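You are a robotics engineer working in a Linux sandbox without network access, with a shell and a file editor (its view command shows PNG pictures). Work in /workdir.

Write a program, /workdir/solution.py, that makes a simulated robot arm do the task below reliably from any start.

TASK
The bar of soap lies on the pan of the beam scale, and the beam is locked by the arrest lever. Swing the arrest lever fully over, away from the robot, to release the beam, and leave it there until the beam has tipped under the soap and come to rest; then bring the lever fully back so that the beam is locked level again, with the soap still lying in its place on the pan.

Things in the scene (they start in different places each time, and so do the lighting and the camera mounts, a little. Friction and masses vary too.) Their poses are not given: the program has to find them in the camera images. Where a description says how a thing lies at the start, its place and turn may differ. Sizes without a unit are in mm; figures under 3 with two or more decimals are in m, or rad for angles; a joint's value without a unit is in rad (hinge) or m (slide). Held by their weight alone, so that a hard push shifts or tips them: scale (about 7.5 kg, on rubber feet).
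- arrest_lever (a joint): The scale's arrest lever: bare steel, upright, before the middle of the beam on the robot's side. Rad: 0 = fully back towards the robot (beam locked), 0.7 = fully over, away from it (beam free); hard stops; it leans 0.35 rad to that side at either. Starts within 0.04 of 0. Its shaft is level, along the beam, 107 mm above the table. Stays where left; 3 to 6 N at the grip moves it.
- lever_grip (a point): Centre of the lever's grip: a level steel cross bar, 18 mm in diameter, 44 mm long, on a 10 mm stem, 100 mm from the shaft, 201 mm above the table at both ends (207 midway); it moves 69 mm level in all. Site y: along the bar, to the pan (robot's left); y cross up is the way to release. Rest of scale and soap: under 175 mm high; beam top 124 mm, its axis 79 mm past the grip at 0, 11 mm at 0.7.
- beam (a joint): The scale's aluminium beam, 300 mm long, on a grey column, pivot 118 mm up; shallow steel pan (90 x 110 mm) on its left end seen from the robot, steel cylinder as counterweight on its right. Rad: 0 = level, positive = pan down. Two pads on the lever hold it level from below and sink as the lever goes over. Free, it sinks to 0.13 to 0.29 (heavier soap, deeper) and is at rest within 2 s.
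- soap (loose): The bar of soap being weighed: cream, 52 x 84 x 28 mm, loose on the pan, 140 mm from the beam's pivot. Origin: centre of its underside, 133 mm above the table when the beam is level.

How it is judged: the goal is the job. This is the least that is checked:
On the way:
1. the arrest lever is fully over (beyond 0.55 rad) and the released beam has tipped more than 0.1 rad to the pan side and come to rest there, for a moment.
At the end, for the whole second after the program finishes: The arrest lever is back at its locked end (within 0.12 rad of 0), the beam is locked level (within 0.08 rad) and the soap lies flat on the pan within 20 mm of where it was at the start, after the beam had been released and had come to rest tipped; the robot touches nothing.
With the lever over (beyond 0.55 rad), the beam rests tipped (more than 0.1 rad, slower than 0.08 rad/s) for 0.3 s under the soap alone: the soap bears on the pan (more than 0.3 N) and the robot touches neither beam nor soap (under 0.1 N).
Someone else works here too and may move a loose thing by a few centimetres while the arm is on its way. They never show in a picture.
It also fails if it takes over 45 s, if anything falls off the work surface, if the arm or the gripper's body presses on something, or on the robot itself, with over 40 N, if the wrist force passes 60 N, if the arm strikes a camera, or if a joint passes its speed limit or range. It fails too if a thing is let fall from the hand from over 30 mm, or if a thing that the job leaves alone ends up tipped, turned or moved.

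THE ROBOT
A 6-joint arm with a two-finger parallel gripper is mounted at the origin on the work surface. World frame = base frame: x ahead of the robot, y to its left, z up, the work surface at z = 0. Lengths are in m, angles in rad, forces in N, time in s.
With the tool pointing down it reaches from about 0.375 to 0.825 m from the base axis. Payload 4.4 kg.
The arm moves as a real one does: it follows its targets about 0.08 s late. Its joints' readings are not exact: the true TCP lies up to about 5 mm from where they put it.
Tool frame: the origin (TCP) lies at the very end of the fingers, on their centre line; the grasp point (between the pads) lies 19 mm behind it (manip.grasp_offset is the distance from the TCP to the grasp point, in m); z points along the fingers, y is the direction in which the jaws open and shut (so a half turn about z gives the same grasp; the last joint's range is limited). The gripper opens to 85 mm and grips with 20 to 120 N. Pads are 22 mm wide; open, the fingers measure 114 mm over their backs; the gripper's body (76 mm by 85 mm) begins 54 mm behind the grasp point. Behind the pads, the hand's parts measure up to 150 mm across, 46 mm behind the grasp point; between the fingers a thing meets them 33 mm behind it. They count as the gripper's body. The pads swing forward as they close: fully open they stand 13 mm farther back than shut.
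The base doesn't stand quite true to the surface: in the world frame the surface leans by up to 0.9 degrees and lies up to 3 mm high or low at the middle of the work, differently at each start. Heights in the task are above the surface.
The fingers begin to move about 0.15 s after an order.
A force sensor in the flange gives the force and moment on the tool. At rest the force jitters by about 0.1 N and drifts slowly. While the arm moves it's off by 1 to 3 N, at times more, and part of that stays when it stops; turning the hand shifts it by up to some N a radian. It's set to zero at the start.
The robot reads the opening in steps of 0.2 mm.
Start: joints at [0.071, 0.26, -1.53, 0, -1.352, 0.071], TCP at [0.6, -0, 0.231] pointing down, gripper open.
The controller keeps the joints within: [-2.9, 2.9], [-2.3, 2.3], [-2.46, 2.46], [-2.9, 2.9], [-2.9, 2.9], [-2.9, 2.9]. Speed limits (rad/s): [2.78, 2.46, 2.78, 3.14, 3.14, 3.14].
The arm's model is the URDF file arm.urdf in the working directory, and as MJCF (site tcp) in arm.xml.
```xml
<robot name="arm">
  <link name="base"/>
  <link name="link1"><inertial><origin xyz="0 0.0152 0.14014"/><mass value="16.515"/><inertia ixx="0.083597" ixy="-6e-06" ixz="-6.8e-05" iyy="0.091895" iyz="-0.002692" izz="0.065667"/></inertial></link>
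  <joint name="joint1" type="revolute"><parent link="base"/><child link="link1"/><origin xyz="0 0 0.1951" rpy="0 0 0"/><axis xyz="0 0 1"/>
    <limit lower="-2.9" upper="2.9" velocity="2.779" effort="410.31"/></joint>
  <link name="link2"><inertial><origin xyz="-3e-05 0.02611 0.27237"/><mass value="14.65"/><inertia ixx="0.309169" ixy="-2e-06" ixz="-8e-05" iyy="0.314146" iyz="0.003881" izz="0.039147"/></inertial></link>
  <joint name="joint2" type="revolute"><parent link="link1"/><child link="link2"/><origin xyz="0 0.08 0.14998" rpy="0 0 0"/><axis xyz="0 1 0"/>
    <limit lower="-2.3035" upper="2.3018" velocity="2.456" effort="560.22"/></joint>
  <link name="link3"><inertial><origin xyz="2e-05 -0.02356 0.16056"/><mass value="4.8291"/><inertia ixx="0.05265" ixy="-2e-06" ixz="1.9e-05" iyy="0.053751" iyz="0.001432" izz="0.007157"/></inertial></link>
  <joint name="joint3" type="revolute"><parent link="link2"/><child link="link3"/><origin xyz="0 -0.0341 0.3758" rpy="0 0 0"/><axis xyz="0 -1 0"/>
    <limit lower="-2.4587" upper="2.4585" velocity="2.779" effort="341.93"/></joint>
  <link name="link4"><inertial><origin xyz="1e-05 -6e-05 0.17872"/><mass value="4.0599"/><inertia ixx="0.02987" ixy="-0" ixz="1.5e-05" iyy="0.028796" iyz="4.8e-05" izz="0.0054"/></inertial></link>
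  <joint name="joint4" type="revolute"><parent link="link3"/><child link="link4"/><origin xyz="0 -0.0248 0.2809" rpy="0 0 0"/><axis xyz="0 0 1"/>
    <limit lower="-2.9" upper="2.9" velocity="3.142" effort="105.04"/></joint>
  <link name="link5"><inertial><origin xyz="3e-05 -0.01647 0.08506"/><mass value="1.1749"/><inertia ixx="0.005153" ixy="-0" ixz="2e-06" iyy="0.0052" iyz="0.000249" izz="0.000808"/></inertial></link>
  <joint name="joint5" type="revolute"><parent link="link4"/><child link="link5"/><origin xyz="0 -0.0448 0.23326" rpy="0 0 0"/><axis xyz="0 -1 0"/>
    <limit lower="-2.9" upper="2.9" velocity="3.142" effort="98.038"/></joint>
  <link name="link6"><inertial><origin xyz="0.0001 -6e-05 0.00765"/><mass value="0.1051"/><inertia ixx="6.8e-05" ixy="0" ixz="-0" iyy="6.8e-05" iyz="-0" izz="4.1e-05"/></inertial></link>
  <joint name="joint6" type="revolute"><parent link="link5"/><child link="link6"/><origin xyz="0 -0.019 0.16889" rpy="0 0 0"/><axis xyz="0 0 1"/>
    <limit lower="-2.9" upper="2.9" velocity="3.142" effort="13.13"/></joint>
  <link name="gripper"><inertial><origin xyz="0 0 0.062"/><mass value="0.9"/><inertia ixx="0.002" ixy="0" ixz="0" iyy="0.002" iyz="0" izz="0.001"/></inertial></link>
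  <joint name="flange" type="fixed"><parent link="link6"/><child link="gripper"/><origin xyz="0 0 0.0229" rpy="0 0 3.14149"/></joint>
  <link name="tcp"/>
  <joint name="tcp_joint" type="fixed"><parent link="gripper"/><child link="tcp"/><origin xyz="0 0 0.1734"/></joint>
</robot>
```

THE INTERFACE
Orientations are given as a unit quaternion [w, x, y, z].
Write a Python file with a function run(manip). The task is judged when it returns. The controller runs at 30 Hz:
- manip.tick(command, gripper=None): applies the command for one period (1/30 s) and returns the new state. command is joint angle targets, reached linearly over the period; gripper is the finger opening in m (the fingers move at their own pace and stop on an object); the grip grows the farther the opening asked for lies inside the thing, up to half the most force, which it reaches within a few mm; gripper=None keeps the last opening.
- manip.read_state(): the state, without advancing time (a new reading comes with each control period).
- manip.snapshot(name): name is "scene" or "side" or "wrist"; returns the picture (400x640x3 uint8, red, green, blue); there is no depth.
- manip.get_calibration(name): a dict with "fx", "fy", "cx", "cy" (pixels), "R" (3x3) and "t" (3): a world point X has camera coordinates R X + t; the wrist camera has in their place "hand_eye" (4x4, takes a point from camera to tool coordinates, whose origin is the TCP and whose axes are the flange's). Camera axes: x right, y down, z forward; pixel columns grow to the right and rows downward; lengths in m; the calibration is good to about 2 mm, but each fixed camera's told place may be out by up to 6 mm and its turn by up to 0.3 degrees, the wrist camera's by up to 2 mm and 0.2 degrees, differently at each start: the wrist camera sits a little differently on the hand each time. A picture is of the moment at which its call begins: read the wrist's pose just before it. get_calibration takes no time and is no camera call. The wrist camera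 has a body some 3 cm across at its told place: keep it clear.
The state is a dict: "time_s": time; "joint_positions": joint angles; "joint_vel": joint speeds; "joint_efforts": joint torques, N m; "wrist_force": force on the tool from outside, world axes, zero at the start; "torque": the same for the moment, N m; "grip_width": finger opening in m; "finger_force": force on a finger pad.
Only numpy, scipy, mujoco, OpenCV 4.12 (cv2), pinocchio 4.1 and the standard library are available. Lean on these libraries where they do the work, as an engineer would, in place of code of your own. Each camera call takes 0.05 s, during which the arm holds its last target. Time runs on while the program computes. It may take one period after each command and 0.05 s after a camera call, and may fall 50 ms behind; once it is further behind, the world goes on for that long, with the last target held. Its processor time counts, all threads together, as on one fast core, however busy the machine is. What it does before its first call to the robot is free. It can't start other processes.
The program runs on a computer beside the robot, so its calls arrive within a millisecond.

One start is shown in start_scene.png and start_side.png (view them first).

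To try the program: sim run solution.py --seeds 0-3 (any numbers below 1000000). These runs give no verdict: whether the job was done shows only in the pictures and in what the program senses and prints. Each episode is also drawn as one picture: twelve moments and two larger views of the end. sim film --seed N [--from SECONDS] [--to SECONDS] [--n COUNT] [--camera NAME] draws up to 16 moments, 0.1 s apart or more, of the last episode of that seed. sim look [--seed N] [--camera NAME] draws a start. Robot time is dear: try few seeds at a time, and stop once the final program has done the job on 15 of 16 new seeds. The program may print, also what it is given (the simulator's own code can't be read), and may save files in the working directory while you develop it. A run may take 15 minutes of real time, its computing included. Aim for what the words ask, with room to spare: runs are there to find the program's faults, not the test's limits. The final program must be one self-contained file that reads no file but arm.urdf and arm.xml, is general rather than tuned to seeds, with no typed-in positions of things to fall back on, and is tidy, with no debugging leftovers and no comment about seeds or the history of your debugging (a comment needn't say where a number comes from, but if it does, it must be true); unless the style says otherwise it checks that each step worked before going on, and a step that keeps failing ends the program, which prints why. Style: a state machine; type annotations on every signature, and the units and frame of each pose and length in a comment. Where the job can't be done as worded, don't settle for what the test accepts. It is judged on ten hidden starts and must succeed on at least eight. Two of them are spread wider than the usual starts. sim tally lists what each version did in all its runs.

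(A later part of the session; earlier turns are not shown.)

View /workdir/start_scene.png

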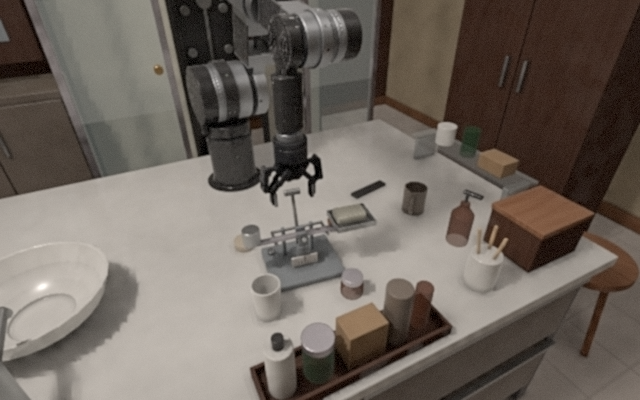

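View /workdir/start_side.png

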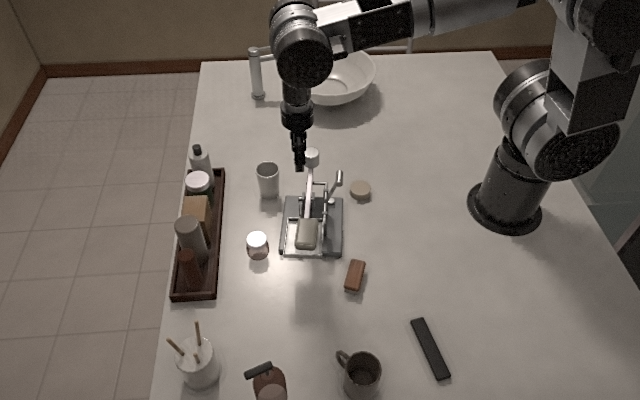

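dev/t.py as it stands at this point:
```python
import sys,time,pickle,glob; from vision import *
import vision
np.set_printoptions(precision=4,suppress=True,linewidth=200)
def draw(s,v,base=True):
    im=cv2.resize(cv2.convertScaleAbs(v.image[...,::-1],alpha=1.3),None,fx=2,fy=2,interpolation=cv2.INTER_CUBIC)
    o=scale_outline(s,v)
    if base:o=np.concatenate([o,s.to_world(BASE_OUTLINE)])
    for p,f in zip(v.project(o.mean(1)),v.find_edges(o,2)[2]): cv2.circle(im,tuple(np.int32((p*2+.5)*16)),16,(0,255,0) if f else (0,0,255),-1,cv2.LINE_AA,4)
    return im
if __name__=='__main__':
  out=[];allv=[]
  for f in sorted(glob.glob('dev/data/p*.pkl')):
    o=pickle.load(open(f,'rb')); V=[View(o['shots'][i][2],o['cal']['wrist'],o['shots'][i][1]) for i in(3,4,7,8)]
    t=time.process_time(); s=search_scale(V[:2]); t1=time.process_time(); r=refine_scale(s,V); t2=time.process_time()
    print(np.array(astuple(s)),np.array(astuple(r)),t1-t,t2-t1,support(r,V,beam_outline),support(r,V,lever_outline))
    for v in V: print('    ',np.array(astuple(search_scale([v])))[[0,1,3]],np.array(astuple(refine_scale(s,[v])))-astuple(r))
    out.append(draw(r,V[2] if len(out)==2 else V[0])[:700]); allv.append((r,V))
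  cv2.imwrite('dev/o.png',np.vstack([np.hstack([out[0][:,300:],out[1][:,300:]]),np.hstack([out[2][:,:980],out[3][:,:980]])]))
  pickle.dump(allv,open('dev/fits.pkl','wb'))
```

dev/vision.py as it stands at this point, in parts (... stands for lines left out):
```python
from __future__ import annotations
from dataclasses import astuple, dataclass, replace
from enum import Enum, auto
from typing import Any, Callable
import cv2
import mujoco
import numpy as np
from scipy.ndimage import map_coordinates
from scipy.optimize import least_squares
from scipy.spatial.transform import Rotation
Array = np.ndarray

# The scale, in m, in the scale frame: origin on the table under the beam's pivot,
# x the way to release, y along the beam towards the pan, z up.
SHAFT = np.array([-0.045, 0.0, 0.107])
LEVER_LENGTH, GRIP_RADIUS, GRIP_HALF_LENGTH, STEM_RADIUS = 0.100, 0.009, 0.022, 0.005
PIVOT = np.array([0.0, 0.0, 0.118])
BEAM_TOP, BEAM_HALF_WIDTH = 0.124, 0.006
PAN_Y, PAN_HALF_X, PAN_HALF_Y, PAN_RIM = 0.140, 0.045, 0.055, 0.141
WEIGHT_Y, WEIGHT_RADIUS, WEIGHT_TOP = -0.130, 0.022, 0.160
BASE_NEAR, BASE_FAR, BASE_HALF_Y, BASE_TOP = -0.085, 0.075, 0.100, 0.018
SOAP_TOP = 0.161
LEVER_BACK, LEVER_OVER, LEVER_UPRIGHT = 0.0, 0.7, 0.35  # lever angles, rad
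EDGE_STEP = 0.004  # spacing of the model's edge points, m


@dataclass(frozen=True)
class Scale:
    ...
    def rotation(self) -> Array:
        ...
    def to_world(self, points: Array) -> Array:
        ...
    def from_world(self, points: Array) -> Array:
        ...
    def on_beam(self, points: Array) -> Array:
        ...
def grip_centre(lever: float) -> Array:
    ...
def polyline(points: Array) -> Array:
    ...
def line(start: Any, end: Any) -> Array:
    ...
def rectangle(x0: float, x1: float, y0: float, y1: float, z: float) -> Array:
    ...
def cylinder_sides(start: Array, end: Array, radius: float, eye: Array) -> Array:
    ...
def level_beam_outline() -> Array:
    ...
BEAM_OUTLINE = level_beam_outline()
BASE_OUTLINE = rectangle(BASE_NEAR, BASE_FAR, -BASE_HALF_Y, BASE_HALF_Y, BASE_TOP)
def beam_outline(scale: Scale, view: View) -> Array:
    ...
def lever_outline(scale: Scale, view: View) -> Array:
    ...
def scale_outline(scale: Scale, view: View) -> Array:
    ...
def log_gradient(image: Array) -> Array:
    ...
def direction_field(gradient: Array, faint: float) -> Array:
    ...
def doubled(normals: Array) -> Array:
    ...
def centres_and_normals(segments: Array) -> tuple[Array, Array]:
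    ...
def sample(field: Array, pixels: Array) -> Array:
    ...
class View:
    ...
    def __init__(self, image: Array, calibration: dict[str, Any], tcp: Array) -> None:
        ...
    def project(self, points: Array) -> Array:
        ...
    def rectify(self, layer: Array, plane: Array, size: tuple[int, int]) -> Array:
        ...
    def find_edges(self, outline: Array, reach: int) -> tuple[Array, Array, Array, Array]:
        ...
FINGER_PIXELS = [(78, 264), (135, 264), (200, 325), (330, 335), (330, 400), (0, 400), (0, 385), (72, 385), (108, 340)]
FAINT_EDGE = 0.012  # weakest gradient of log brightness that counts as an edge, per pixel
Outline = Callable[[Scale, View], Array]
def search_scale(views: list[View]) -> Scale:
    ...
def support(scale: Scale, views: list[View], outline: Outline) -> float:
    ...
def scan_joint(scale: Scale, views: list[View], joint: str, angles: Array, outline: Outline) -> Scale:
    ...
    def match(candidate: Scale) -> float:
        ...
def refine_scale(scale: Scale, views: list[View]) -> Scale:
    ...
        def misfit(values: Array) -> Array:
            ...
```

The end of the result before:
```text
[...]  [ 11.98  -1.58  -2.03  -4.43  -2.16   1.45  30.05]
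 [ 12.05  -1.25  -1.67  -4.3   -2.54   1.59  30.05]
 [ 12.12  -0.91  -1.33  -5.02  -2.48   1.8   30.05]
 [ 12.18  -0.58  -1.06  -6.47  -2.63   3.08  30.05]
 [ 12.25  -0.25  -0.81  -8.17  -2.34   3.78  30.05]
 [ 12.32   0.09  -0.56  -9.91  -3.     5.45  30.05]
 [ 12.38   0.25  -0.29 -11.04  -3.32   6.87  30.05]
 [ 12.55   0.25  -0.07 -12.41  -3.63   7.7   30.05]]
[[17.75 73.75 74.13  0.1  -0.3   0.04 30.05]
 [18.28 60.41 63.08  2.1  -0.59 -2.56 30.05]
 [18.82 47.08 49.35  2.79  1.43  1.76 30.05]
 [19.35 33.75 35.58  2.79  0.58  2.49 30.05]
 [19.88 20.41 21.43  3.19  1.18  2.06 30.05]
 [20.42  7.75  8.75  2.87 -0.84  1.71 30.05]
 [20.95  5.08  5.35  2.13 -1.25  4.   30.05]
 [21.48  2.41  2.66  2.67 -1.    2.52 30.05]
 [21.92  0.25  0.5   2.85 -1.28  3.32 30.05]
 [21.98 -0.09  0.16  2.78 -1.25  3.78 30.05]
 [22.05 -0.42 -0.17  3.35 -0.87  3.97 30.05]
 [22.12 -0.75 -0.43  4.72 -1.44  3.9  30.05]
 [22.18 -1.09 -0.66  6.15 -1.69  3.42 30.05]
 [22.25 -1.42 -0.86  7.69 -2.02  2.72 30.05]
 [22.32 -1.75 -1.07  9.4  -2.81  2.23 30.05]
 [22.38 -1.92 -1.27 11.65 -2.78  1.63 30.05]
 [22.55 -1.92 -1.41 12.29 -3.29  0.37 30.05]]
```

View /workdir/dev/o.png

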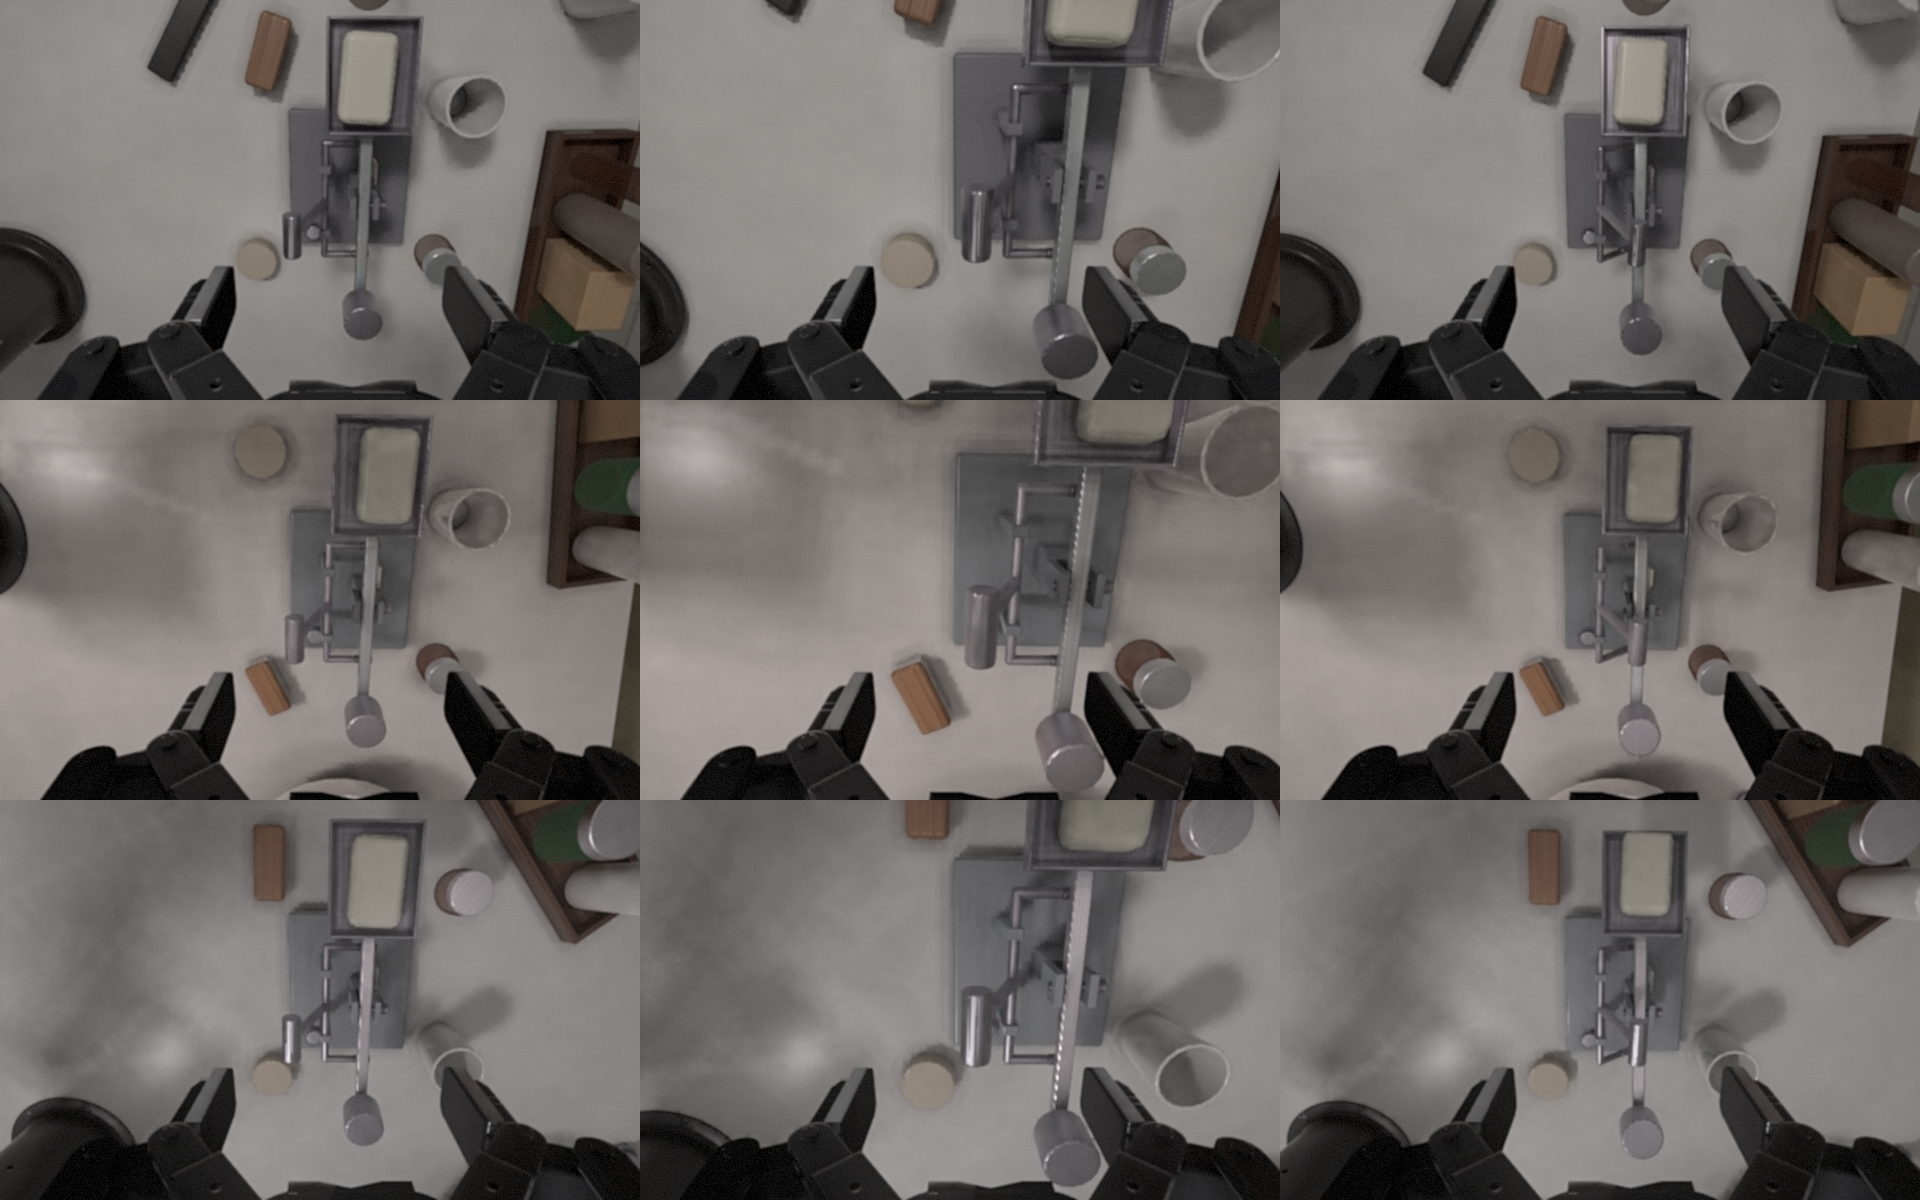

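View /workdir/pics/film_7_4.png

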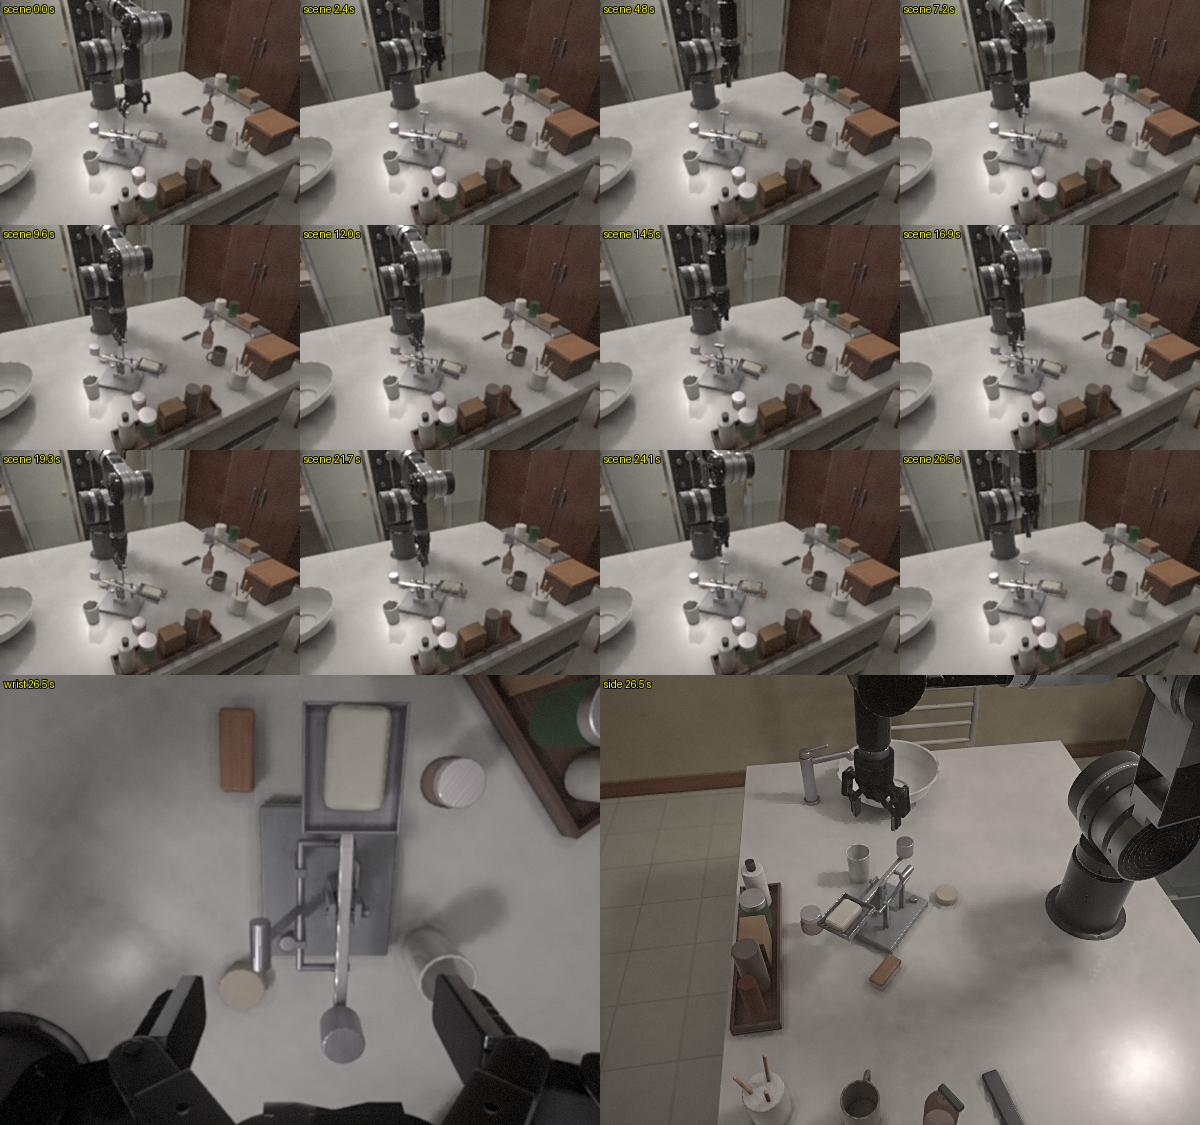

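```bash
cd /workdir; cat > dev/z.py <<'E'
import pickle,glob; from t import *
rows=[]
for f in sorted(glob.glob('dev/data/t*.pkl')):
    o=pickle.load(open(f,'rb')); s=Scale(*o['s'])
    r=[]
    for j,z in ((1,.141),(2,.141),(1,.16),(2,.16)):
        tag,T,im=o['shots'][j]; v=View(im,o['cal'],T); c=.0003
        y0=.21 if z<.15 else -.06
        O=s.to_world(np.array([-.07,y0,z])); R=s.rotation()
        I=cv2.convertScaleAbs(v.rectify(im,np.c_[R[:,0]*c,-R[:,1]*c,O],(467,467))[...,::-1],alpha=1.5)
        if z<.15:
            for x in(-.045,.045):
                for y in(.085,.195): cv2.drawMarker(I,(round((x+.07)/c),round((y0-y)/c)),(0,255,0),markerSize=14)
        else: cv2.circle(I,(round(.07/c),round(.07/c)),round(.022/c),(0,255,0))
        r.append(I)
    rows.append(np.hstack(r))
cv2.imwrite('dev/o.png',np.vstack(rows))
E
python3 dev/z.py
```

View /workdir/dev/o.png

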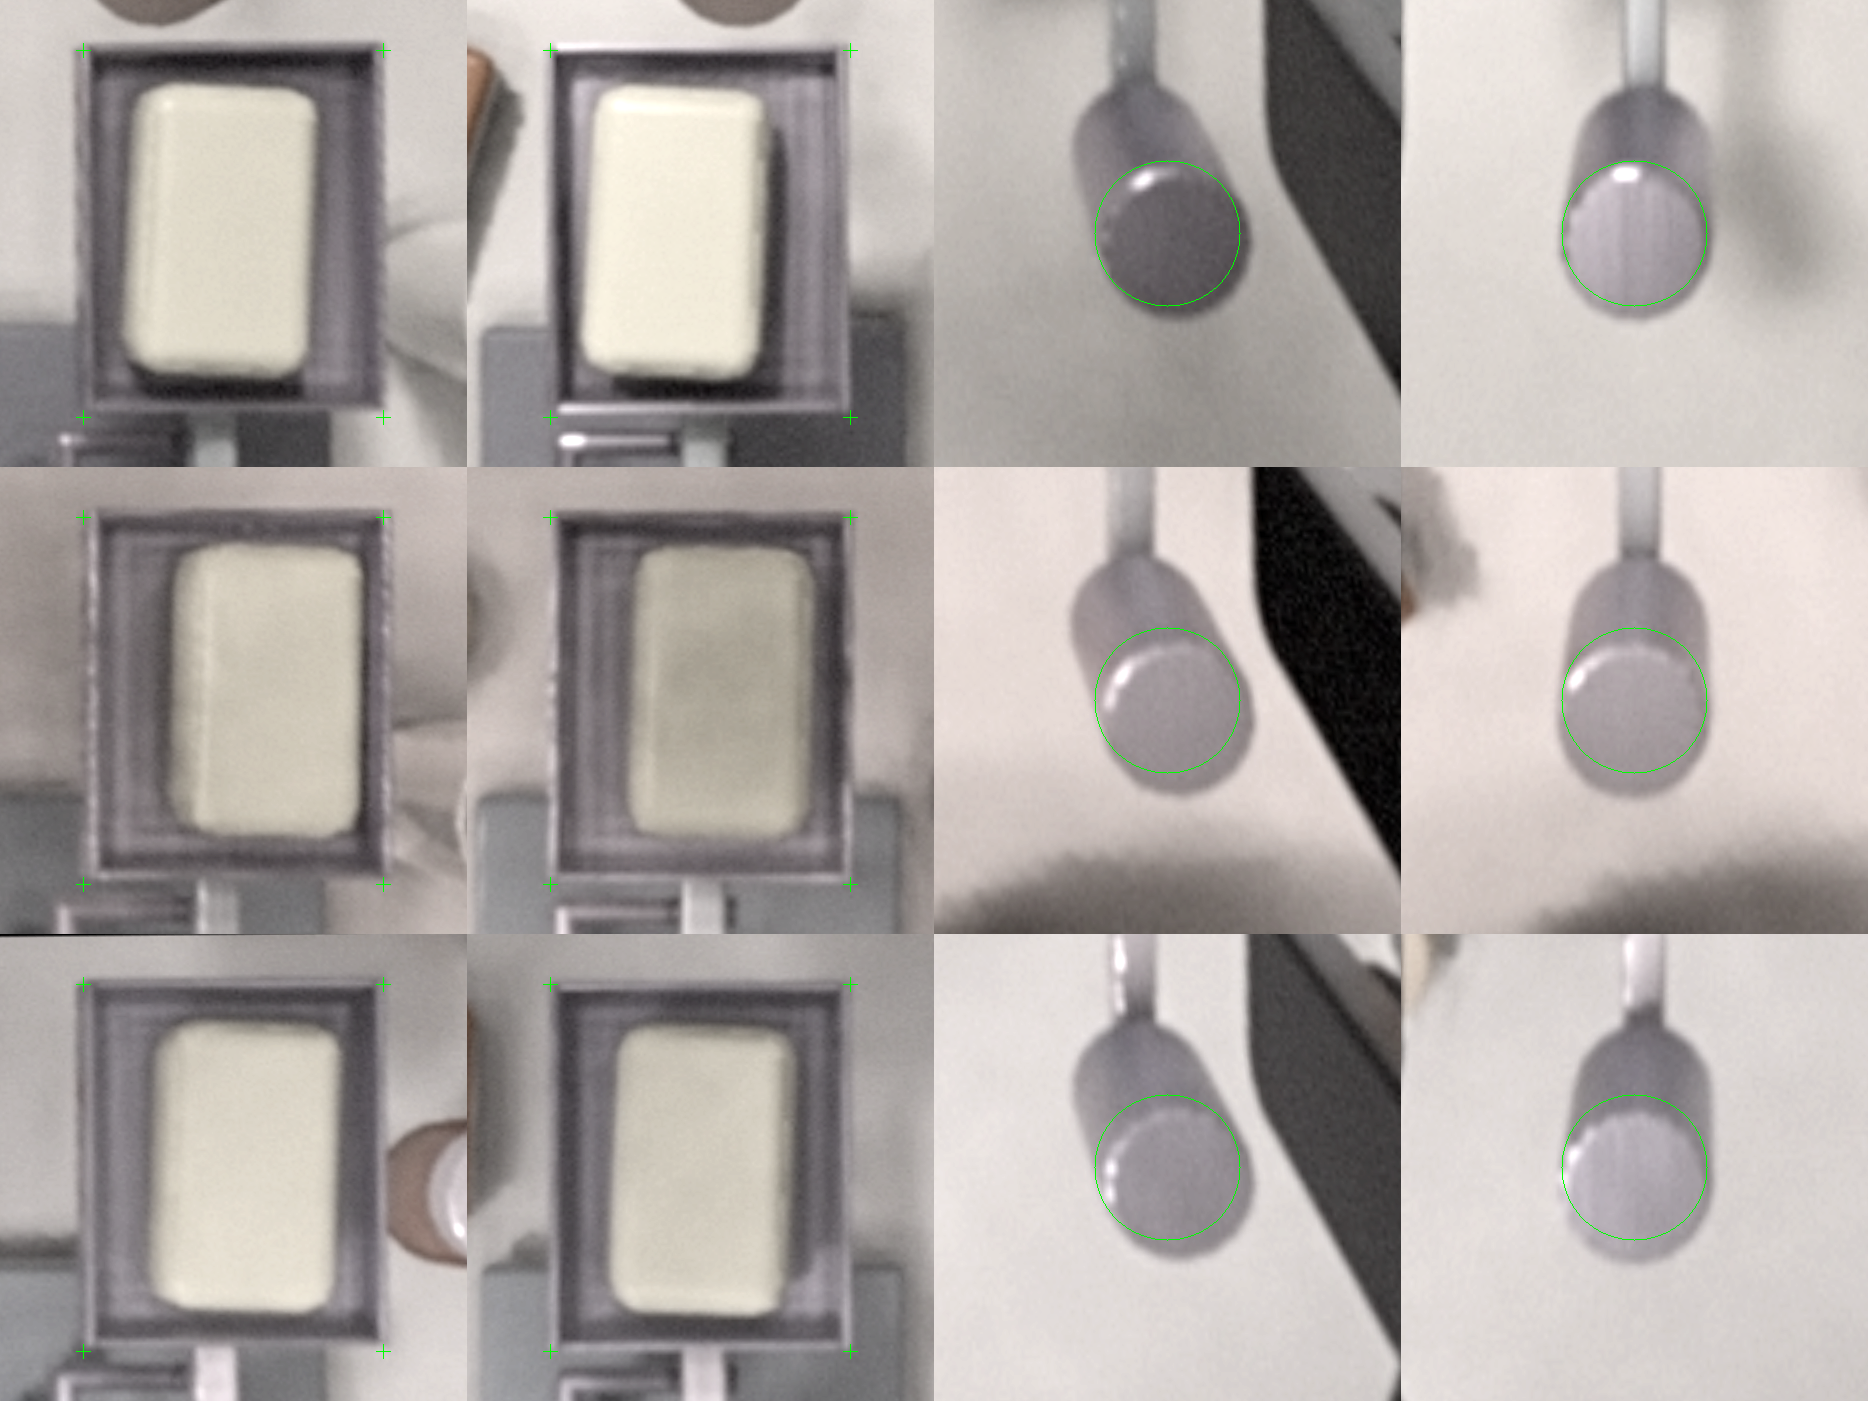

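```bash
cd /workdir; cat > dev/ba.py <<'E'
import pickle,glob; from t import *
names='PAN_Y PAN_HALF_X PAN_HALF_Y PAN_RIM WEIGHT_Y WEIGHT_RADIUS WEIGHT_TOP BEAM_HALF_WIDTH BASE_NEAR BASE_FAR BASE_HALF_Y BASE_TOP'.split()
G=np.array([.14,.0445,.0545,.141,-.13,.022,.165,.006,-.09,.075,.1,.018])
sets=[]
for f in sorted(glob.glob('dev/data/t*.pkl')):
    o=pickle.load(open(f,'rb')); sets.append((replace(Scale(*o['s']),beam=0.),[View(im,o['cal'],T) for tag,T,im in o['shots'][:5]]))
sets+=[(replace(s,beam=0.),V) for s,V in pickle.load(open('dev/fits.pkl','rb'))]
def L(a,b,n): return polyline(np.linspace(a,b,n+1))
def rect(x0,x1,y0,y1,z,n):
    c=[(x0,y0,z),(x1,y0,z),(x1,y1,z),(x0,y1,z)]; return np.concatenate([L(c[i-1],c[i],n) for i in range(4)])
t=np.linspace(0,2*np.pi,37); C=np.c_[np.cos(t),np.sin(t),0*t]
def model(g):
    py,hx,hy,pz,wy,wr,wz,bw,bn,bf,by,bz=g
    return np.concatenate([rect(-hx,hx,py-hy,py+hy,pz,25),L((bw,-.096,.124),(bw,.064,.124),40),L((-bw,-.096,.124),(-bw,.064,.124),40),polyline(wr*C+[0,wy,wz])]),rect(bn,bf,-by,by,bz,20)
def out(m,p,v):
    s=Scale(*p[:6]); R=Rotation.from_rotvec([p[6],p[7],0]).as_matrix(); c=np.array([s.x,s.y,.14])
    return (np.concatenate([s.to_world(s.on_beam(m[0])),s.to_world(m[1]),lever_outline(s,v)])-c)@R.T+c
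P=np.array([astuple(s)+(0,0) for s,V in sets])
for reach in (6,4,3,3,3):
    m=model(G); E=[[v.find_edges(out(m,p,v),reach) for v in V] for p,(s,V) in zip(P,sets)]
    def res(x):
        m=model(x[:12]); r=[]
        for p,(s,V),e in zip(x[12:].reshape(-1,8),sets,E):
            for v,(px,n,f,_) in zip(V,e): r.append(((v.project(out(m,p,v).mean(1))-px)*n).sum(1)[f])
            r.append(np.repeat([(p[5]-.5*max(p[4],0))/.005,p[6]/.01,p[7]/.01],8))
        return np.concatenate(r)
    F=least_squares(res,np.r_[G,P.ravel()],loss='soft_l1',f_scale=.7,x_scale='jac',max_nfev=6); G=F.x[:12];P=F.x[12:].reshape(-1,8)
    print(G,np.median(abs(F.fun)))
print(dict(zip(names,G.round(4))));print(P); pickle.dump(P,open('dev/P.pkl','wb'))
E
python3 dev/ba.py
```

```text
[ 0.1399  0.0427  0.0536  0.1425 -0.1299  0.0221  0.1658  0.0064 -0.0944  0.0758  0.0994  0.0184] 0.6638495324623486
[ 0.1395  0.0422  0.0535  0.1431 -0.1299  0.0221  0.1656  0.0064 -0.0946  0.0761  0.0991  0.0186] 0.5825767560940551
[ 0.1393  0.0421  0.0535  0.1434 -0.1299  0.0222  0.1654  0.0064 -0.0947  0.0759  0.099   0.0186] 0.5384211218209319
[ 0.1392  0.0421  0.0535  0.1435 -0.1299  0.0222  0.1653  0.0064 -0.0948  0.0756  0.0989  0.0188] 0.5120171644279168
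[ 0.1392  0.0421  0.0535  0.1435 -0.1299  0.0222  0.1652  0.0064 -0.0948  0.0755  0.0988  0.019 ] 0.5038138851377261
{'PAN_Y': np.float64(0.1392), 'PAN_HALF_X': np.float64(0.0421), 'PAN_HALF_Y': np.float64(0.0535), 'PAN_RIM': np.float64(0.1435), 'WEIGHT_Y': np.float64(-0.1299), 'WEIGHT_RADIUS': np.float64(0.0222), 'WEIGHT_TOP': np.float64(0.1652), 'BEAM_HALF_WIDTH': np.float64(0.0064), 'BASE_NEAR': np.float64(-0.0948), 'BASE_FAR': np.float64(0.0755), 'BASE_HALF_Y': np.float64(0.0988), 'BASE_TOP': np.float64(0.019)}
[[ 0.5547  0.1722 -0.0012 -0.0311  0.0264  0.015   0.011   0.0011]
 [ 0.5507 -0.1599  0.0045 -0.1609  0.0183  0.0084  0.0012  0.0099]
 [ 0.5598 -0.0674  0.0024 -0.6938  0.0102  0.0047  0.0001  0.0098]
 [ 0.5792 -0.0962 -0.0021 -0.3744  0.0155  0.0069  0.0082 -0.0013]
 [ 0.5909 -0.0911 -0.0015  0.2605  0.0085  0.0056  0.0104 -0.0154]
 [ 0.4999  0.2258 -0.0003  0.5342  0.0015  0.0006  0.0033  0.01  ]
 [ 0.5462  0.0292  0.0032 -0.4376  0.0136  0.0071  0.01   -0.004 ]]
```

```bash
cd /workdir; python3 - <<'E'
s=open('dev/vision.py').read()
s=s.replace("0.140, 0.045, 0.055, 0.141","0.1395, 0.0422, 0.0535, 0.1435").replace("-0.130, 0.022, 0.160","-0.130, 0.022, 0.165").replace("-0.085, 0.075, 0.100, 0.018","-0.095, 0.075, 0.099, 0.019").replace("0.124, 0.006","0.124, 0.0063")
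open('dev/vision.py','w').write(s)
E
cat > dev/e.py <<'E'
import pickle,glob; from t import *
P=pickle.load(open('dev/P.pkl','rb'))
for variant in (0,1):
  if variant:
    vision.scale_outline=lambda s,v: np.concatenate([beam_outline(s,v),lever_outline(s,v),s.to_world(BASE_OUTLINE[::2])])
  ims=[]
  for p,f in zip(P,sorted(glob.glob('dev/data/t*.pkl'))):
    o=pickle.load(open(f,'rb')); s0=Scale(*p[:6]); print(f)
    for j,(tag,T,im) in enumerate(o['shots']):
        v=View(im,o['cal'],T); s=replace(s0,x=s0.x+.002,y=s0.y-.002,yaw=s0.yaw+.015)
        if j>4:
            s=scan_joint(s0,[v],'lever',np.arange(-.04,.75,.02),lever_outline); s=scan_joint(s,[v],'beam',np.arange(-.04,.35,.01),beam_outline)
        r=refine_scale(s,[v]); print(j,tag,((np.array(astuple(r))-p[:6])[:4]*1e3).round(1),np.array([r.lever,r.beam,s.lever,s.beam,support(r,[v],beam_outline),support(r,[v],lever_outline)]).round(3))
        if j in(4,5,6): ims.append(draw(r,v)[:,400:1000])
  cv2.imwrite('dev/o.png',np.vstack([np.hstack(ims[:3]),np.hstack(ims[3:6])]))
E
python3 dev/e.py
```

View /workdir/dev/o.png

```text
dev/data/t5022.pkl
0 survey [-0.9 -2.3  1.2 -4.3] [0.017 0.003 0.026 0.015 0.958 0.923]
1 locked [0.2 0.4 1.1 4.5] [ 0.034 -0.008  0.026  0.015  0.876  0.75 ]
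2 locked [ 0.4  0.3  2.4 -2.2] [ 0.028 -0.011  0.026  0.015  0.958  0.942]
3 locked [0.4 0.2 0.7 4.9] [ 0.028 -0.006  0.026  0.015  0.958  0.769]
4 locked [-0.6  0.2  2.2  0.9] [0.026 0.006 0.026 0.015 0.966 0.596]
5 over [-0.3  0.5  0.7  3.3] [0.527 0.177 0.52  0.19  0.905 0.75 ]
6 over [-0.   0.2  0.3  3.9] [0.708 0.174 0.7   0.19  0.925 0.75 ]
7 locked [-0.8  0.   2.7  0.8] [-0.005 -0.011  0.    -0.01   0.966  0.654]
8 locked [ 0.3 -0.  -0.1  2.2] [-0.005 -0.02   0.    -0.02   0.953  0.769]
dev/data/t5023.pkl
0 survey [-2.2 -1.4 -3.6  9. ] [0.012 0.034 0.018 0.008 0.925 0.923]
1 locked [ 0.3  1.1 -0.4 -6.8] [0.064 0.022 0.018 0.008 0.955 0.654]
2 locked [ 0.7 -0.   0.5  1.9] [0.024 0.018 0.018 0.008 0.976 0.962]
3 locked [ 0.4 -1.6 -2.8 -0.6] [0.024 0.027 0.018 0.008 0.958 0.673]
4 locked [-0.7 -1.3 -0.7 -2.5] [0.027 0.005 0.018 0.008 0.927 0.635]
5 over [0.  0.6 1.3 3. ] [0.539 0.209 0.54  0.21  0.923 0.5  ]
6 over [-0.1  1.   2.4 -5.9] [0.712 0.222 0.72  0.2   0.91  0.827]
7 locked [-0.5  1.5  0.6 -4. ] [0.132 0.005 0.12  0.    0.957 0.481]
8 locked [ 0.4  0.4 -0.3 -0.5] [0.011 0.015 0.02  0.01  0.967 0.75 ]
dev/data/t5024.pkl
0 survey [-0.5  0.7  0.2  3.9] [0.011 0.054 0.01  0.005 0.967 0.923]
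1 locked [ 0.8  0.1 -2.1 -8. ] [0.06  0.034 0.01  0.005 0.978 0.692]
2 locked [ 0.  -0.5 -1.3  3. ] [0.009 0.039 0.01  0.005 0.967 0.942]
3 locked [ 0.8  0.2 -0.9 -2.2] [0.014 0.035 0.01  0.005 0.948 0.654]
4 locked [ 0.4  2.   2.1 -5.7] [0.059 0.022 0.01  0.005 0.982 0.462]
5 over [-0.8 -0.3  0.7 -3.6] [0.561 0.245 0.56  0.22  0.882 0.692]
6 over [ 1.7  1.2  1.3 -2.1] [0.705 0.287 0.72  0.25  0.825 0.673]
7 locked [-0.6  0.1  0.6 -1.8] [0.124 0.004 0.12  0.    0.983 0.635]
8 locked [1.4 1.4 1.8 0.5] [0.009 0.014 0.    0.01  0.958 0.788]
dev/data/t5022.pkl
0 survey [-1.6 -1.  -1.1 -4.7] [ 0.01  -0.003  0.026  0.015  0.943  0.923]
1 locked [0.2 0.5 0.4 3.5] [ 0.035 -0.009  0.026  0.015  0.876  0.75 ]
2 locked [0.5 0.3 1.2 1.3] [ 0.026 -0.005  0.026  0.015  0.953  0.885]
3 locked [0.3 0.3 0.3 4. ] [ 0.029 -0.005  0.026  0.015  0.962  0.75 ]
4 locked [ 0.3  0.4 -0.9  2.3] [ 0.023 -0.001  0.026  0.015  0.958  0.712]
5 over [-0.2  0.4 -0.1  3.5] [0.525 0.177 0.52  0.19  0.905 0.788]
6 over [ 0.1  0.3 -0.2  3.7] [0.703 0.176 0.7   0.19  0.934 0.731]
7 locked [-0.2 -0.4  0.8 -1.9] [-0.01  -0.003  0.    -0.01   0.941  0.692]
8 locked [ 0.3  0.  -0.2  1.8] [-0.004 -0.021  0.    -0.02   0.953  0.769]
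dev/data/t5023.pkl
0 survey [-2.  -1.1 -2.5  7.5] [0.015 0.027 0.018 0.008 0.906 0.923]
1 locked [-0.1  1.1  0.4 -6.1] [0.066 0.019 0.018 0.008 0.961 0.673]
2 locked [ 0.5 -0.   0.5  1.4] [0.026 0.018 0.018 0.008 0.986 0.962]
3 locked [ 0.2 -1.4 -2.4 -1.4] [0.027 0.026 0.018 0.008 0.967 0.692]
4 locked [-0.8 -0.6 -0.5  1.8] [ 0.03  -0.008  0.018  0.008  0.9    0.615]
5 over [-0.2  0.5  1.1  2.8] [0.541 0.211 0.54  0.21  0.93  0.558]
6 over [ 0.   0.8  1.8 -3.6] [0.71  0.217 0.72  0.2   0.929 0.827]
7 locked [-0.5  0.6 -0.4 -8.6] [0.13  0.017 0.12  0.    0.949 0.538]
8 locked [ 0.3  0.4 -0.1 -0.4] [0.013 0.014 0.02  0.01  0.972 0.75 ]
dev/data/t5024.pkl
0 survey [-0.5  0.7  0.8  3.4] [0.012 0.052 0.01  0.005 0.967 0.923]
1 locked [ 0.5  0.4 -1.1 -7.6] [0.063 0.03  0.01  0.005 0.984 0.673]
2 locked [-0.1 -0.4 -0.9  1.8] [0.013 0.037 0.01  0.005 0.967 0.904]
3 locked [ 0.7  0.3 -0.5 -2. ] [0.017 0.032 0.01  0.005 0.943 0.635]
4 locked [-0.6  0.3  0.9 -3.2] [0.057 0.012 0.01  0.005 0.974 0.423]
5 over [-0.8 -0.4  0.3 -3.1] [0.562 0.241 0.56  0.22  0.861 0.635]
6 over [ 1.4  1.5  2.1 -4. ] [0.709 0.288 0.72  0.25  0.858 0.673]
7 locked [-0.8  0.1  0.7 -3.8] [0.126 0.007 0.12  0.    0.966 0.615]
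8 locked [ 1.1  1.3  1.8 -0.7] [0.011 0.016 0.    0.01  0.962 0.769]
```

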